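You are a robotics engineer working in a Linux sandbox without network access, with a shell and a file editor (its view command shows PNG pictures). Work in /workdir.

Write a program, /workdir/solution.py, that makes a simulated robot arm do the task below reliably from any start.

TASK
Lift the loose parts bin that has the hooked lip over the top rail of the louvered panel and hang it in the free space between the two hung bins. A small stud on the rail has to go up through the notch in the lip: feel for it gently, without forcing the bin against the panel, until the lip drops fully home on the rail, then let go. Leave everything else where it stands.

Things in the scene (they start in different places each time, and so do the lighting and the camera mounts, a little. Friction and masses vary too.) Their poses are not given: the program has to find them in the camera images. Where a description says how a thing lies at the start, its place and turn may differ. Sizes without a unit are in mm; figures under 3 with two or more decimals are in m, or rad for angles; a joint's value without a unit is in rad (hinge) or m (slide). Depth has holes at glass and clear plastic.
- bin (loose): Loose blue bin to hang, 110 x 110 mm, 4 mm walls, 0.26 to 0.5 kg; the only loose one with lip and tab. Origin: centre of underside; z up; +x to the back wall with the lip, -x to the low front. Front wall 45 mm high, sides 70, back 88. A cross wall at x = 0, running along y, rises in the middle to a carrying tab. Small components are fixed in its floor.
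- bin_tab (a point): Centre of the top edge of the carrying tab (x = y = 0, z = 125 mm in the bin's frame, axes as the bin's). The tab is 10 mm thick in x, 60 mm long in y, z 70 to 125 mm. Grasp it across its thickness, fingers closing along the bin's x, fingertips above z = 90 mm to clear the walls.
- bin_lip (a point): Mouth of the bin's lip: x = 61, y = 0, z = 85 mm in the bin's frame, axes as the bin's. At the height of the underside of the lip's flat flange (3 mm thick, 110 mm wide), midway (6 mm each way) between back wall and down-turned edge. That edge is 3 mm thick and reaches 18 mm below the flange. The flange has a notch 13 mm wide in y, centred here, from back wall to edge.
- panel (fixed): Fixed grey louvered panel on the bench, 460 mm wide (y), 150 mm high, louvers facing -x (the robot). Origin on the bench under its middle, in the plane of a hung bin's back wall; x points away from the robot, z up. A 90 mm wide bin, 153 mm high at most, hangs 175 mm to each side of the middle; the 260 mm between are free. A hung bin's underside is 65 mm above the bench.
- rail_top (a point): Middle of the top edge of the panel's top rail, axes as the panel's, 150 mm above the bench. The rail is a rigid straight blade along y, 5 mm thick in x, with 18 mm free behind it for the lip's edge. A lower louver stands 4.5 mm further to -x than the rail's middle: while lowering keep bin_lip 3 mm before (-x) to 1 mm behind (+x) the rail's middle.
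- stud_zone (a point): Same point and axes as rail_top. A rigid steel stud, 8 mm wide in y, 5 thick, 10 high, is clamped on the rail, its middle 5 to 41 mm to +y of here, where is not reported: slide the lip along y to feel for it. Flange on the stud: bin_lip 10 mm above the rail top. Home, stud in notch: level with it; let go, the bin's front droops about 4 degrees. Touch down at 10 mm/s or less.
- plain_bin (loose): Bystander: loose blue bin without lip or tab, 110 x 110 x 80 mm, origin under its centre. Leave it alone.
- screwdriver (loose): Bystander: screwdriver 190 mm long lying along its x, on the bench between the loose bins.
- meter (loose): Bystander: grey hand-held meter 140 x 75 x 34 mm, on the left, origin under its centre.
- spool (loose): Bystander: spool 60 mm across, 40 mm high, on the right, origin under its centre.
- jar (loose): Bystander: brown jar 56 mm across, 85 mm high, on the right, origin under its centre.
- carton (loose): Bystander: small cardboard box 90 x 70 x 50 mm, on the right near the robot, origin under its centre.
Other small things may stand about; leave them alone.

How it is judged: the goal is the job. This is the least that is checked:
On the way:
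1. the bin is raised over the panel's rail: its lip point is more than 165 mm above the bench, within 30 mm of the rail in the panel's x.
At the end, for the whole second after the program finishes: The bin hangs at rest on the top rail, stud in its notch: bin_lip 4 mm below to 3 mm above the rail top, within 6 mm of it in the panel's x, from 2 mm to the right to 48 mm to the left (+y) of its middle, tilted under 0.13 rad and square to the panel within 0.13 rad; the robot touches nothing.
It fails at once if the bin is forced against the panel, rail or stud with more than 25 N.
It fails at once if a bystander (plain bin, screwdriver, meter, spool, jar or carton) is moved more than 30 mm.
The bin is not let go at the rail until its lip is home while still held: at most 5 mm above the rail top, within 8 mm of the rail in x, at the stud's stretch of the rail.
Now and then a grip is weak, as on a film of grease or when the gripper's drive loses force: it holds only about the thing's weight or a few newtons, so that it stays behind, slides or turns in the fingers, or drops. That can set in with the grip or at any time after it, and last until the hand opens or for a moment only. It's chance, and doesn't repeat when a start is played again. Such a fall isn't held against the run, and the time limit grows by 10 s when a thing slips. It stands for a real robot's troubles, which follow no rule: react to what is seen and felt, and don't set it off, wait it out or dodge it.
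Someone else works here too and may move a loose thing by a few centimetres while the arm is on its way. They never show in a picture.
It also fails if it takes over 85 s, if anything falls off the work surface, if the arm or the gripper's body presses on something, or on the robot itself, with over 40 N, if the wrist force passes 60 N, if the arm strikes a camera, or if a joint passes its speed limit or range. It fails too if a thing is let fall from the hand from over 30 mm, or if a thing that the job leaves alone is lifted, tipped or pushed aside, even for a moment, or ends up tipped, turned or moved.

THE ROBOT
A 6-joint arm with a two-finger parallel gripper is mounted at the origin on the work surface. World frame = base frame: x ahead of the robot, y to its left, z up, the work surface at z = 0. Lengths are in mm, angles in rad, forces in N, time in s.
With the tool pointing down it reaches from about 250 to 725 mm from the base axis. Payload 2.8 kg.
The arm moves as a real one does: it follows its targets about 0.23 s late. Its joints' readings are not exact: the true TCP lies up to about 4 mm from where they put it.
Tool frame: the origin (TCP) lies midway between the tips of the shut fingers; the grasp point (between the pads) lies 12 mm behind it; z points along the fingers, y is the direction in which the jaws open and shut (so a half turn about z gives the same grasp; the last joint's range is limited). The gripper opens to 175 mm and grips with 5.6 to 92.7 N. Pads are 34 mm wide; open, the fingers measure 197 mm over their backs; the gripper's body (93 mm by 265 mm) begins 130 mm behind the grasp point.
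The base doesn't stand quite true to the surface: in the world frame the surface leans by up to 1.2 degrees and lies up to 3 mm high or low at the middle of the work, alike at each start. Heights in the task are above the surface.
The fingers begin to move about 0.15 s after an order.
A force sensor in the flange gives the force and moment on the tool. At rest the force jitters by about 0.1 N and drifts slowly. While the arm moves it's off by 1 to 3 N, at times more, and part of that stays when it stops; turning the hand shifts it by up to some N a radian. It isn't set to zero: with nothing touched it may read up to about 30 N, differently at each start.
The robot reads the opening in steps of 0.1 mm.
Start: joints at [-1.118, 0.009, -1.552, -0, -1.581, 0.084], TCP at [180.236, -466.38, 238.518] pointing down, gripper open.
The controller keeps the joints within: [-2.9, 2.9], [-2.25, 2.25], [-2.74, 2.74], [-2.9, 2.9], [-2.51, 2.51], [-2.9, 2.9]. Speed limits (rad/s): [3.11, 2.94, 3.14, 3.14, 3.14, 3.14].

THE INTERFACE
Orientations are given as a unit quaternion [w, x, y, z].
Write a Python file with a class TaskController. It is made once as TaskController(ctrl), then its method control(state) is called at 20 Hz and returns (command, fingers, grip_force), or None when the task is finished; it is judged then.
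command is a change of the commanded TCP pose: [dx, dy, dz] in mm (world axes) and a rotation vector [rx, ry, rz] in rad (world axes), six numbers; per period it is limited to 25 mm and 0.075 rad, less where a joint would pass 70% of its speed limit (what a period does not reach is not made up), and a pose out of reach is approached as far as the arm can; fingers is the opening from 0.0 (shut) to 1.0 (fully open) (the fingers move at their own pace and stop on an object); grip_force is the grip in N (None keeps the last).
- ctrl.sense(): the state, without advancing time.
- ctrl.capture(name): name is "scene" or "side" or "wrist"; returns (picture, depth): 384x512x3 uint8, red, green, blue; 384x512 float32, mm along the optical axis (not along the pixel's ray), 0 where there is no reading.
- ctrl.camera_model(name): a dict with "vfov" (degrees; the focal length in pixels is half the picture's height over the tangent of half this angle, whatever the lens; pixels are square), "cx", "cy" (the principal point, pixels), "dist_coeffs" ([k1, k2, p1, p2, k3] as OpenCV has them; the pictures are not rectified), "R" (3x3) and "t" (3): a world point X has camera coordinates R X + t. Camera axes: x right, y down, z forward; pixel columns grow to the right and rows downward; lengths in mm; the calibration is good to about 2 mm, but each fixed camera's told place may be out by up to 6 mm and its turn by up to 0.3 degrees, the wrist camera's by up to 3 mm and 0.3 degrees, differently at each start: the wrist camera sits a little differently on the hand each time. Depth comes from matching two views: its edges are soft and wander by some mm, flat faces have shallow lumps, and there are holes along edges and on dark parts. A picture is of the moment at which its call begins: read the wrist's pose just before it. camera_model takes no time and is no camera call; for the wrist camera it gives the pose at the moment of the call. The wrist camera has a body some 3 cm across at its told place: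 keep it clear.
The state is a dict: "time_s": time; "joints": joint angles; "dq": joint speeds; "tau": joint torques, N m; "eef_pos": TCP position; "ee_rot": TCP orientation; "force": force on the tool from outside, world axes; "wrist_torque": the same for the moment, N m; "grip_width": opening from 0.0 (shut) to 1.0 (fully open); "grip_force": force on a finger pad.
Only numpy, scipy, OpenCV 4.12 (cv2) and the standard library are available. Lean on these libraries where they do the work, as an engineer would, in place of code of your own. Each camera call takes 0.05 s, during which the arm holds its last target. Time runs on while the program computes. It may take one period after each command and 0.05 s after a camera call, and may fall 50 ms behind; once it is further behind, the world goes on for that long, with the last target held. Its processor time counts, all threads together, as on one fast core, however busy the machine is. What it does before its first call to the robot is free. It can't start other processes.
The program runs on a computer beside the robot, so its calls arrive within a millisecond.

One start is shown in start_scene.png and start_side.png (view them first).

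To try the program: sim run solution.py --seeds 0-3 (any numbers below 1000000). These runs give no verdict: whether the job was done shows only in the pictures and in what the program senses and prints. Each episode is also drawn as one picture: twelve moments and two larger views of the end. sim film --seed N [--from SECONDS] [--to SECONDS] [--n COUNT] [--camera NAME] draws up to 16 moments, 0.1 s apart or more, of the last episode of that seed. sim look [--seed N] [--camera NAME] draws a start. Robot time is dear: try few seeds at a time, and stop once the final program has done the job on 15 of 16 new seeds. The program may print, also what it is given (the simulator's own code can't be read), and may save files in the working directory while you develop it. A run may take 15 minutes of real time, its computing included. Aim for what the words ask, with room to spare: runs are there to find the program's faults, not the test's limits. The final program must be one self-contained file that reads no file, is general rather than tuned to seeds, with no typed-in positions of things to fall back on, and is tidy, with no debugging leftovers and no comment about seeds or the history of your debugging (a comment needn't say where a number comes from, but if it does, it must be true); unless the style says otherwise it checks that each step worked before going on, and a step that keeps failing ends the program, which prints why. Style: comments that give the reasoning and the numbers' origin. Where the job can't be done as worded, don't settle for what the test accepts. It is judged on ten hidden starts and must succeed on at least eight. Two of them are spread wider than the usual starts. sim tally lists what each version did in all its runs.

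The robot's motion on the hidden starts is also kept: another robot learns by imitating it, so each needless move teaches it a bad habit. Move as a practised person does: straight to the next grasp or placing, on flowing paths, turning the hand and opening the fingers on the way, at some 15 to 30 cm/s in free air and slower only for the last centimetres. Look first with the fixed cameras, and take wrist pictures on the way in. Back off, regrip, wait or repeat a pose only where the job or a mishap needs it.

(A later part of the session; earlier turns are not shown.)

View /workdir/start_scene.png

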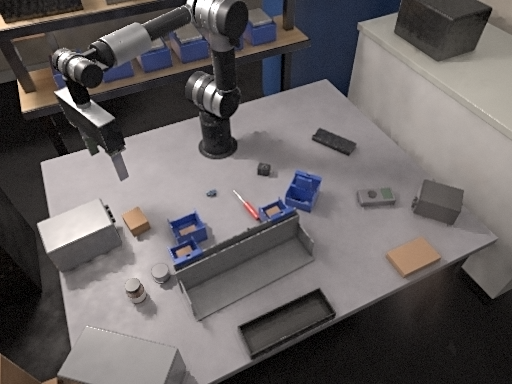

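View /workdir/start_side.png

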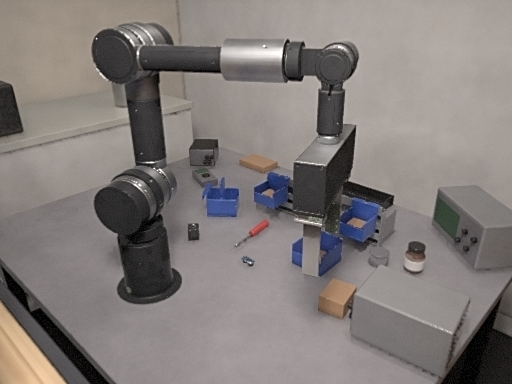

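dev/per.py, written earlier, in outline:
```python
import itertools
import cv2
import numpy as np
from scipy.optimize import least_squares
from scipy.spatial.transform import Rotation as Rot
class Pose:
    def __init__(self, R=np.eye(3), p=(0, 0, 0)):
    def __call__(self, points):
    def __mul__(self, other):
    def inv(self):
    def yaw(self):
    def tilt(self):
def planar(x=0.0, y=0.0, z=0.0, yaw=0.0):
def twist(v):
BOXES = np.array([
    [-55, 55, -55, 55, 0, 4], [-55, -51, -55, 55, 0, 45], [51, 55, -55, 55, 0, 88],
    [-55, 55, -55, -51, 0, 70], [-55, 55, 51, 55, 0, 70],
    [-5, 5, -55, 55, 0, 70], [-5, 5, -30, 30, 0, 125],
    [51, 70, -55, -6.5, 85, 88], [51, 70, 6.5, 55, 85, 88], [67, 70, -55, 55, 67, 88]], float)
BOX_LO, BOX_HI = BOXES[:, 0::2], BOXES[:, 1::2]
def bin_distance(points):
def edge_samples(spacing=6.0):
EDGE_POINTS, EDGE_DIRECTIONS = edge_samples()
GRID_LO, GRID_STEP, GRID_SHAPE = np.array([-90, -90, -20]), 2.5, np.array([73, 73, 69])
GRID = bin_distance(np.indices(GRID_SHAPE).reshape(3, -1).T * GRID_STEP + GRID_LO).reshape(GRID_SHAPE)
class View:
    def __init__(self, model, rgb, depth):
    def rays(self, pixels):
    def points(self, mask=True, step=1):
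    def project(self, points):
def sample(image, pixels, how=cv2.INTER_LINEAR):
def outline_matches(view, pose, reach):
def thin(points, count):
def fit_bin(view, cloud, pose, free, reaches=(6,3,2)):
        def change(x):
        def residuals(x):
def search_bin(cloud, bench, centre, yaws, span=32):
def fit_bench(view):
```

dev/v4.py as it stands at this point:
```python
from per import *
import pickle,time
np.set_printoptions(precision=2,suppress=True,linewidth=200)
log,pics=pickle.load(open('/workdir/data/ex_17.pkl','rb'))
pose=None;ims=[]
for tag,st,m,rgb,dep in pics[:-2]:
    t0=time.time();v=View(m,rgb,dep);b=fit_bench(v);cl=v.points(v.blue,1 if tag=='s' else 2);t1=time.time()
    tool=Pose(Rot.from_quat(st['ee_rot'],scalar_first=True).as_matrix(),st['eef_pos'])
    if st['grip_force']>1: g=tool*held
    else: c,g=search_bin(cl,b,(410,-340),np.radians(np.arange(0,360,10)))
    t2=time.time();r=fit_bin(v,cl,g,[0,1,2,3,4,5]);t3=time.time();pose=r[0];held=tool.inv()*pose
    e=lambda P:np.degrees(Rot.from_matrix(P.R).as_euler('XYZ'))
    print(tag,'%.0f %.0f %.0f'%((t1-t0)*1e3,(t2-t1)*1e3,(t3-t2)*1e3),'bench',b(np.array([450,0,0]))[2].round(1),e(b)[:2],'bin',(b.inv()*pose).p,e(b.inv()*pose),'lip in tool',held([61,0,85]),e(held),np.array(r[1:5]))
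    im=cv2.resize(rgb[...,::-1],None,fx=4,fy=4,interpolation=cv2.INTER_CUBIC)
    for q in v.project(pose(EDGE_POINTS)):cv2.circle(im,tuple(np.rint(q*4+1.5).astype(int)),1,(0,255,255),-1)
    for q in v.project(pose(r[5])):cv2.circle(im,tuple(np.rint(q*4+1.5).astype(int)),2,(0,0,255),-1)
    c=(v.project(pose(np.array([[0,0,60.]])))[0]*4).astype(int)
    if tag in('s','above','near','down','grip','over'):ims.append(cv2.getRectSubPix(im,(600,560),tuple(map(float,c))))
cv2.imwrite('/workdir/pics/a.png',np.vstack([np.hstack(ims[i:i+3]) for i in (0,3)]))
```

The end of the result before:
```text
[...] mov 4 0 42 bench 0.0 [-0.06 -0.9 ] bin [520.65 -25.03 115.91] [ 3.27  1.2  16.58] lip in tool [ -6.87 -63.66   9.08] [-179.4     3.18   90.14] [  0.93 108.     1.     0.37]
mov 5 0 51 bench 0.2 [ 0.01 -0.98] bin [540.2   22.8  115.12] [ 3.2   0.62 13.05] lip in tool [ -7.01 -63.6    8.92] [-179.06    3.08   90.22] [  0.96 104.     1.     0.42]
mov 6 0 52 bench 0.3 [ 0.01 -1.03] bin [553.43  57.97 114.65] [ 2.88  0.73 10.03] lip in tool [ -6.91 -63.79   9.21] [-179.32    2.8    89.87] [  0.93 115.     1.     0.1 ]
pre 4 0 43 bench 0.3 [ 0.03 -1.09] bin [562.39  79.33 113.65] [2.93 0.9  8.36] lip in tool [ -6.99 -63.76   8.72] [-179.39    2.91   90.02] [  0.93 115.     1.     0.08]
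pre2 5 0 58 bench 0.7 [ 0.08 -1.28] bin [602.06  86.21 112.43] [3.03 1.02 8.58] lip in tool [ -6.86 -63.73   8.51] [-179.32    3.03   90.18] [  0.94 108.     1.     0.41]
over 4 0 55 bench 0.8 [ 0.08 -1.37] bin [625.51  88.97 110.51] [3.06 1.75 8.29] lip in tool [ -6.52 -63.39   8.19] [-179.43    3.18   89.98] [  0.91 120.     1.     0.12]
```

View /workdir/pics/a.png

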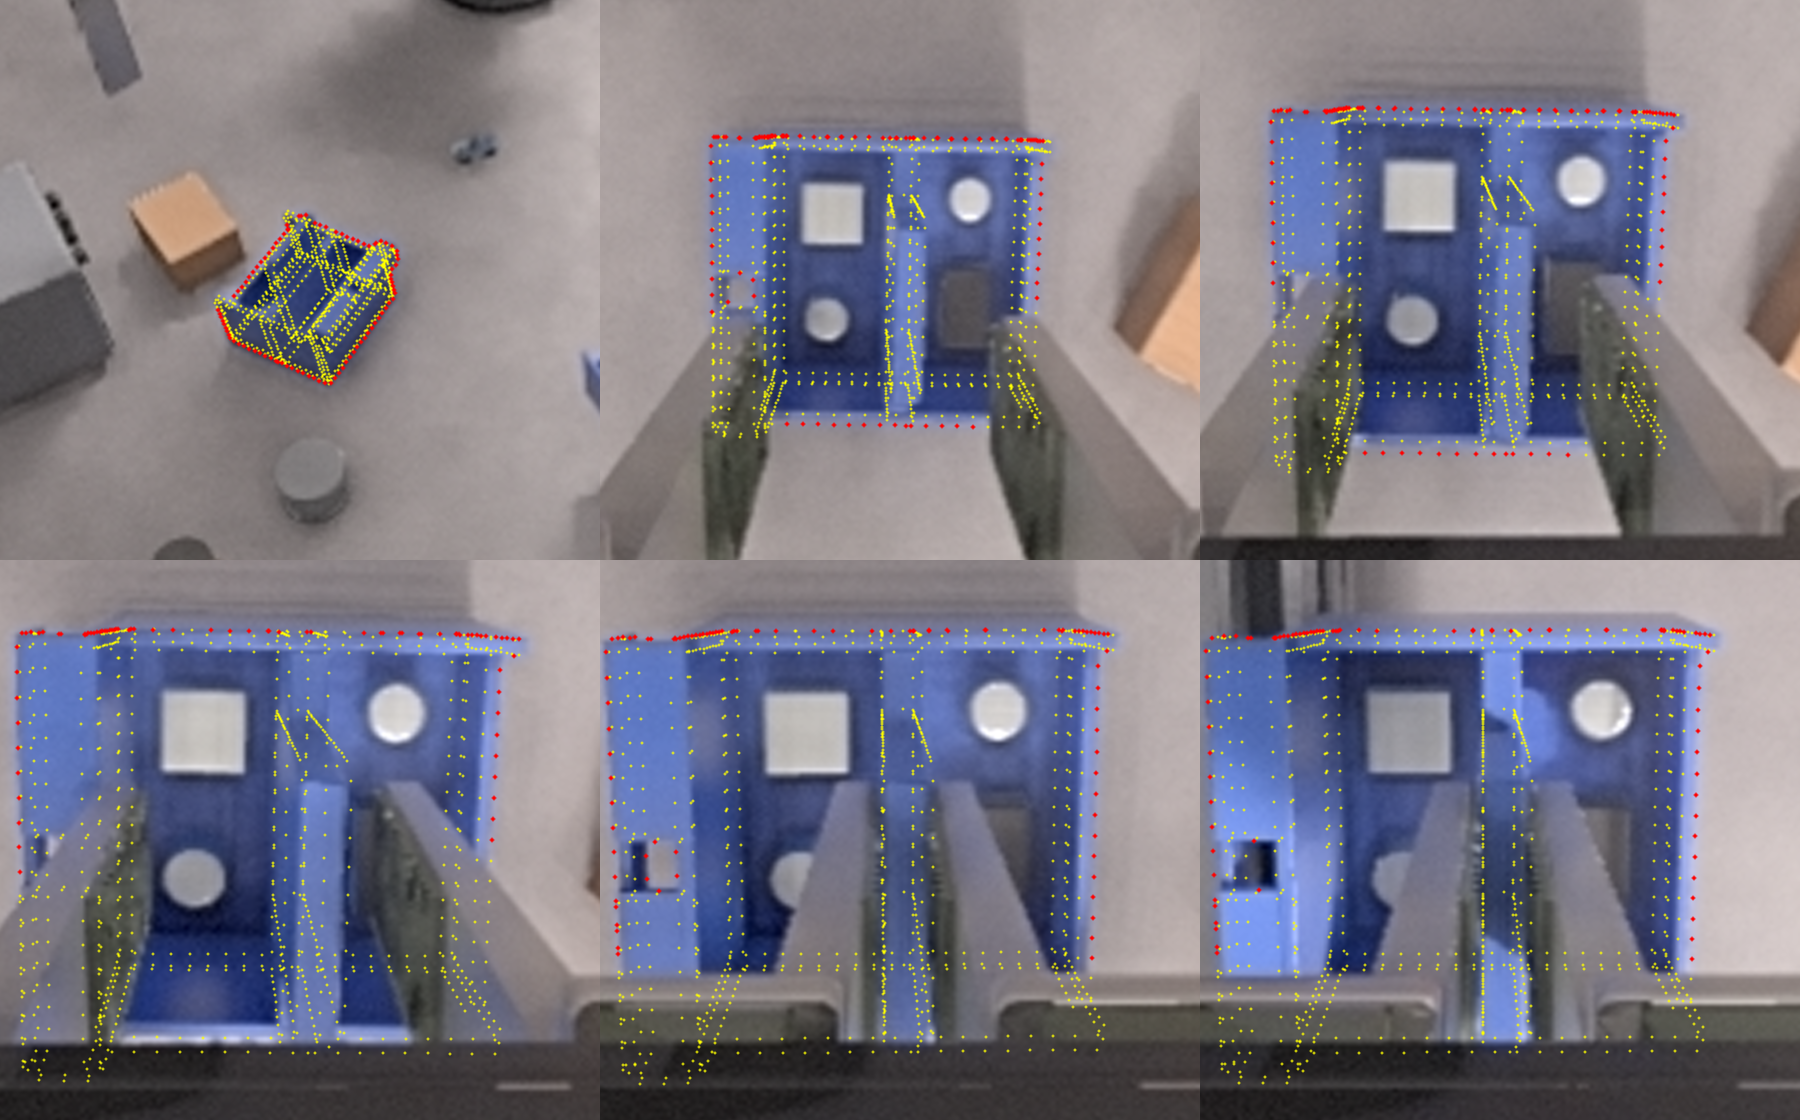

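```bash
cd /workdir/dev; cat > v5.py <<'E'
from per import *
import pickle,time
np.set_printoptions(precision=2,suppress=True,linewidth=200)
log,pics=pickle.load(open('/workdir/data/ex_17.pkl','rb'))
ims=[]
for tag,st,m,rgb,dep in pics[:-2]:
    if tag not in('near','grip'):continue
    v=View(m,rgb,dep);b=fit_bench(v);cl=v.points(v.blue,1)
    c,g=search_bin(cl,b,(410,-340),np.radians(np.arange(0,360,10)))
    r=fit_bin(v,cl,g,[0,1,5]);pose=r[0];print((b.inv()*pose).p,r[1:5])
    q=pose.inv()(cl);row=[]
    for ax,sel in((0,abs(q[:,1]+38)<10),(0,abs(q[:,1]+10)<10),(1,abs(q[:,0]-61)<6),(1,abs(q[:,0])<4)):
        im=np.zeros((560,640,3),np.uint8)
        for B in BOXES:cv2.rectangle(im,(int(320+4*B[2*ax]),int(540-4*B[4])),(int(320+4*B[2*ax+1]),int(540-4*B[5])),(0,120,0),1)
        for p in q[sel]:cv2.circle(im,(int(320+4*p[ax]),int(540-4*p[2])),1,(255,255,255),-1)
        row.append(im)
    im=cv2.resize(rgb[...,::-1],None,fx=4,fy=4,interpolation=cv2.INTER_CUBIC)
    for q in v.project(pose(EDGE_POINTS[EDGE_POINTS[:,2]>43])):cv2.circle(im,tuple(np.rint(q*4+1.5).astype(int)),1,(0,255,255),-1)
    c=(v.project(pose(np.array([[0,0,60.]])))[0]*4).astype(int)
    ch=cv2.cvtColor(cv2.resize(np.clip(v.chroma*2+40,0,255).astype(np.uint8),None,fx=4,fy=4,interpolation=cv2.INTER_NEAREST),cv2.COLOR_GRAY2BGR)
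    row+=[cv2.getRectSubPix(i,(640,560),tuple(map(float,c))) for i in (im,ch)]
    ims+=[np.hstack(row[:3]),np.hstack(row[3:])]
cv2.imwrite('/workdir/pics/a.png',np.vstack(ims))
E
python3 v5.py
```

View /workdir/pics/a.png

```text
[ 396.57 -342.49   -0.  ] (np.float64(0.9111969111969112), 118, np.float64(0.6186440677966102), np.float64(1.1482972518715435))
[ 404.46 -334.62    0.  ] (np.float64(0.9094488188976378), 116, np.float64(0.5775862068965517), np.float64(1.0456220910052627))
```

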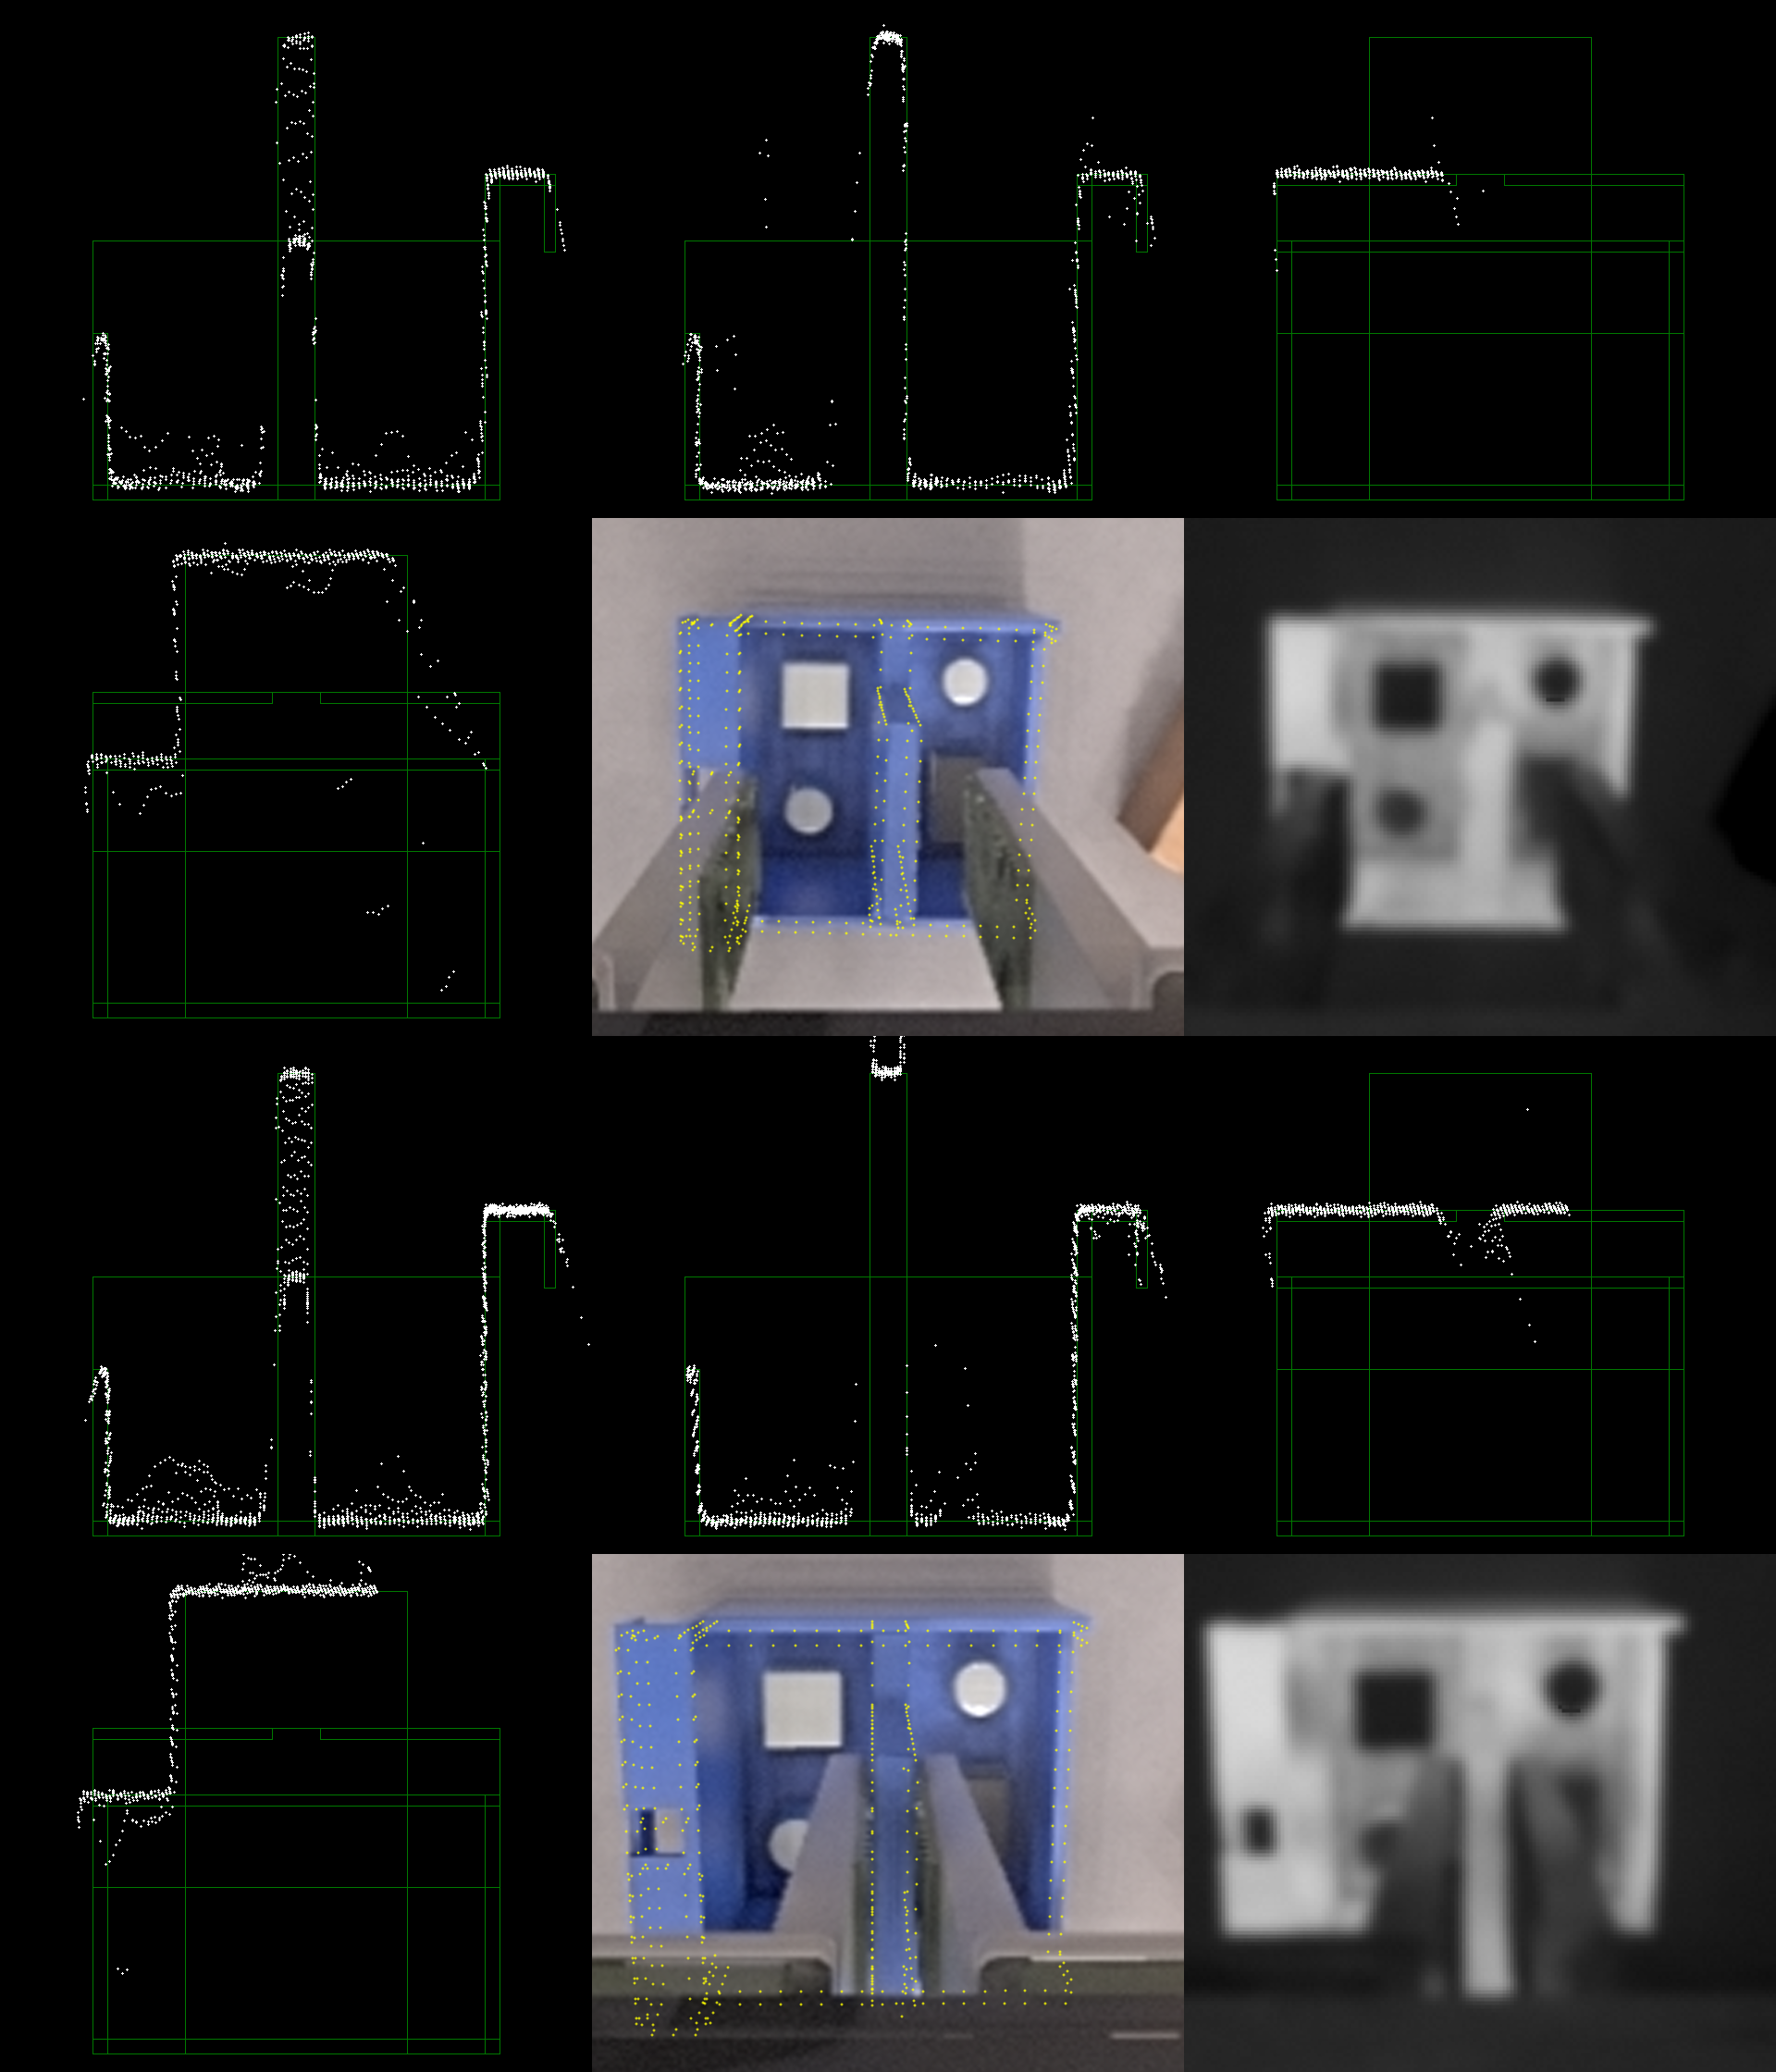

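```bash
cd /workdir/dev; cat >> per.py <<'E'

def fit_bin(cloud, pose, free):
    centre=planar(z=60)
    near = pose.inv()(cloud)
    near = thin(near[(abs(near - [8, 0, 62]) < [72, 66, 75]).all(1)], 500)
    def change(x):
        v = np.zeros(6); v[free] = x
        return centre*twist(v * [1, 1, 1, .02, .02, .02])*centre.inv()
    fit = least_squares(lambda x:bin_distance(change(x).inv()(near)), np.zeros(len(free)), loss="soft_l1", f_scale=0.7, max_nfev=15,xtol=1e-2,ftol=1e-3)
    r=abs(fit.fun)
    return pose*change(fit.x), np.mean(r<2), len(near),fit.nfev,np.median(r)
E
sed -i 's/fit_bin(v,cl,g/fit_bin(cl,g/; /r\[5\]/d' v4.py; python3 v4.py
cat > v6.py <<'E'
from per import *
import pickle,time
np.set_printoptions(precision=2,suppress=True,linewidth=200)
log,pics=pickle.load(open('/workdir/data/ex_17.pkl','rb'))
ims=[]
for tag,st,m,rgb,dep in pics[-6:-2]:
    v=View(m,rgb,dep);b=fit_bench(v);F=b*planar(690,64,150,.1465)
    q=F.inv()(v.points(~v.blue));qb=F.inv()(v.points(v.blue))
    im=np.zeros((800,480,3),np.uint8)
    for x in range(-30,50,10):cv2.line(im,(200+5*x,0),(200+5*x,800),(0,70,0))
    for x in range(-140,20,10):cv2.line(im,(0,80-5*x),(480,80-5*x),(0,70,0))
    for p in qb[(qb[:,1]<-135)]:cv2.circle(im,(int(200+5*p[0]),int(80-5*p[2])),1,(255,80,0),-1)
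    for p in q[abs(q[:,1]+30)<80]:cv2.circle(im,(int(200+5*p[0]),int(80-5*p[2])),1,(255,255,255),-1)
    Y,X=np.mgrid[-180:86.5:1/3,-30:50:1/3]
    px=v.project(F(np.dstack([X,Y,0*X])))
    r=sample(rgb,px,cv2.INTER_CUBIC)[...,::-1]
    P=np.zeros((384,512,3),np.float32);P[dep>0]=F.inv()(v.points());P[dep==0]=-99
    h=cv2.applyColorMap(np.clip((sample(P[...,2].copy(),px)+20)*8,0,255).astype(np.uint8),cv2.COLORMAP_TURBO)
    ims.append(np.hstack([im,r,h]))
cv2.imwrite('/workdir/pics/a.png',np.vstack([np.hstack(ims[:2]),np.hstack(ims[2:])]))
E
python3 v6.py
```

View /workdir/pics/a.png

```text
s 6 19 31 bench -12.0 [-0.09 -0.88] bin [ 398.18 -345.18    0.59] [ 0.07 -0.64 38.37] lip in tool [ -53.25 -303.09  163.72] [-178.6    -0.6   107.25] [  0.57 978.     5.     1.73]
mov 5 22 27 bench 1.2 [-0.17 -0.97] bin [ 398.18 -343.78    0.31] [-0.2  0.3 38.9] lip in tool [  -9.54 -184.45  148.9 ] [-179.63   -0.62   98.55] [  0.88 674.     6.     0.71]
mov 4 22 33 bench 1.1 [-0.16 -0.96] bin [ 397.96 -344.22    0.52] [-0.37  0.24 39.3 ] lip in tool [  -1.95 -120.72  146.86] [-179.73   -0.83   94.23] [  0.9  579.     9.     0.72]
mov 3 21 20 bench 1.1 [-0.13 -0.95] bin [ 398.4  -345.03    0.43] [-0.75 -0.13 39.33] lip in tool [ -3.57 -74.09 144.98] [-179.71   -1.34   90.84] [  0.9  521.     6.     0.86]
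above 3 21 32 bench 1.3 [-0.11 -0.94] bin [ 397.35 -344.84    0.41] [ 0.13  0.32 39.2 ] lip in tool [ -5.74 -52.69 143.39] [-179.52   -0.38   89.25] [  0.84 991.     4.     0.85]
near 3 21 19 bench 1.1 [-0.12 -0.95] bin [ 397.59 -344.72    0.26] [-0.07  0.12 39.2 ] lip in tool [ -6.6  -52.33  74.5 ] [-179.51   -0.62   89.2 ] [  0.9  649.     5.     0.67]
down 3 20 16 bench 1.1 [-0.13 -0.93] bin [ 397.54 -345.18    0.11] [ 0.04  0.   39.06] lip in tool [ -5.73 -51.74  11.07] [-179.36   -0.65   89.05] [  0.88 625.     4.     0.54]
grip 3 0 38 bench 1.2 [-0.13 -0.93] bin [ 405.33 -336.2     0.43] [ 0.42  0.5  39.93] lip in tool [ -7.78 -63.94  10.57] [-179.45   -0.02   89.94] [  0.92 578.    10.     0.63]
lift 4 0 15 bench 1.1 [-0.13 -0.94] bin [ 407.1  -337.2   111.43] [-0.13  0.44 39.63] lip in tool [ -7.11 -63.98  11.13] [-179.73   -0.59   89.63] [  0.91 586.     4.     0.56]
mov 4 0 15 bench 0.2 [-0.08 -0.92] bin [499.49 -88.19 114.36] [-0.29  0.64 21.19] lip in tool [ -7.33 -63.85  11.08] [-179.83   -0.42   90.24] [  0.9  592.     4.     0.55]
mov 4 0 12 bench 0.0 [-0.06 -0.9 ] bin [521.74 -30.   114.23] [-0.3   0.59 16.38] lip in tool [ -6.85 -63.95  11.07] [-179.83   -0.42   89.9 ] [  0.91 590.     3.     0.56]
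mov 4 0 15 bench 0.2 [ 0.01 -0.98] bin [540.59  18.22 113.7 ] [-0.23  0.64 12.55] lip in tool [ -6.85 -64.15  11.05] [-179.85   -0.27   89.7 ] [  0.91 590.     4.     0.57]
mov 4 0 12 bench 0.3 [ 0.01 -1.03] bin [553.5   53.62 113.27] [-0.19  0.73 10.  ] lip in tool [ -7.03 -63.92  11.05] [-179.86   -0.22   89.82] [  0.91 597.     3.     0.62]
pre 4 0 12 bench 0.3 [ 0.03 -1.09] bin [562.48  74.76 111.64] [-0.29  0.84  8.27] lip in tool [ -7.05 -63.83  11.05] [-179.8    -0.28   89.89] [  0.9  598.     3.     0.55]
pre2 4 0 12 bench 0.7 [ 0.08 -1.28] bin [602.07  81.67 110.29] [-0.34  1.01  8.14] lip in tool [ -6.79 -63.84  11.06] [-179.81   -0.31   89.69] [  0.91 604.     3.     0.52]
over 3 0 16 bench 0.8 [ 0.08 -1.37] bin [625.32  84.47 107.93] [-0.64  2.09  7.89] lip in tool [ -6.92 -63.93  11.58] [179.7   -0.44  89.48] [  0.89 605.     4.     0.58]
```

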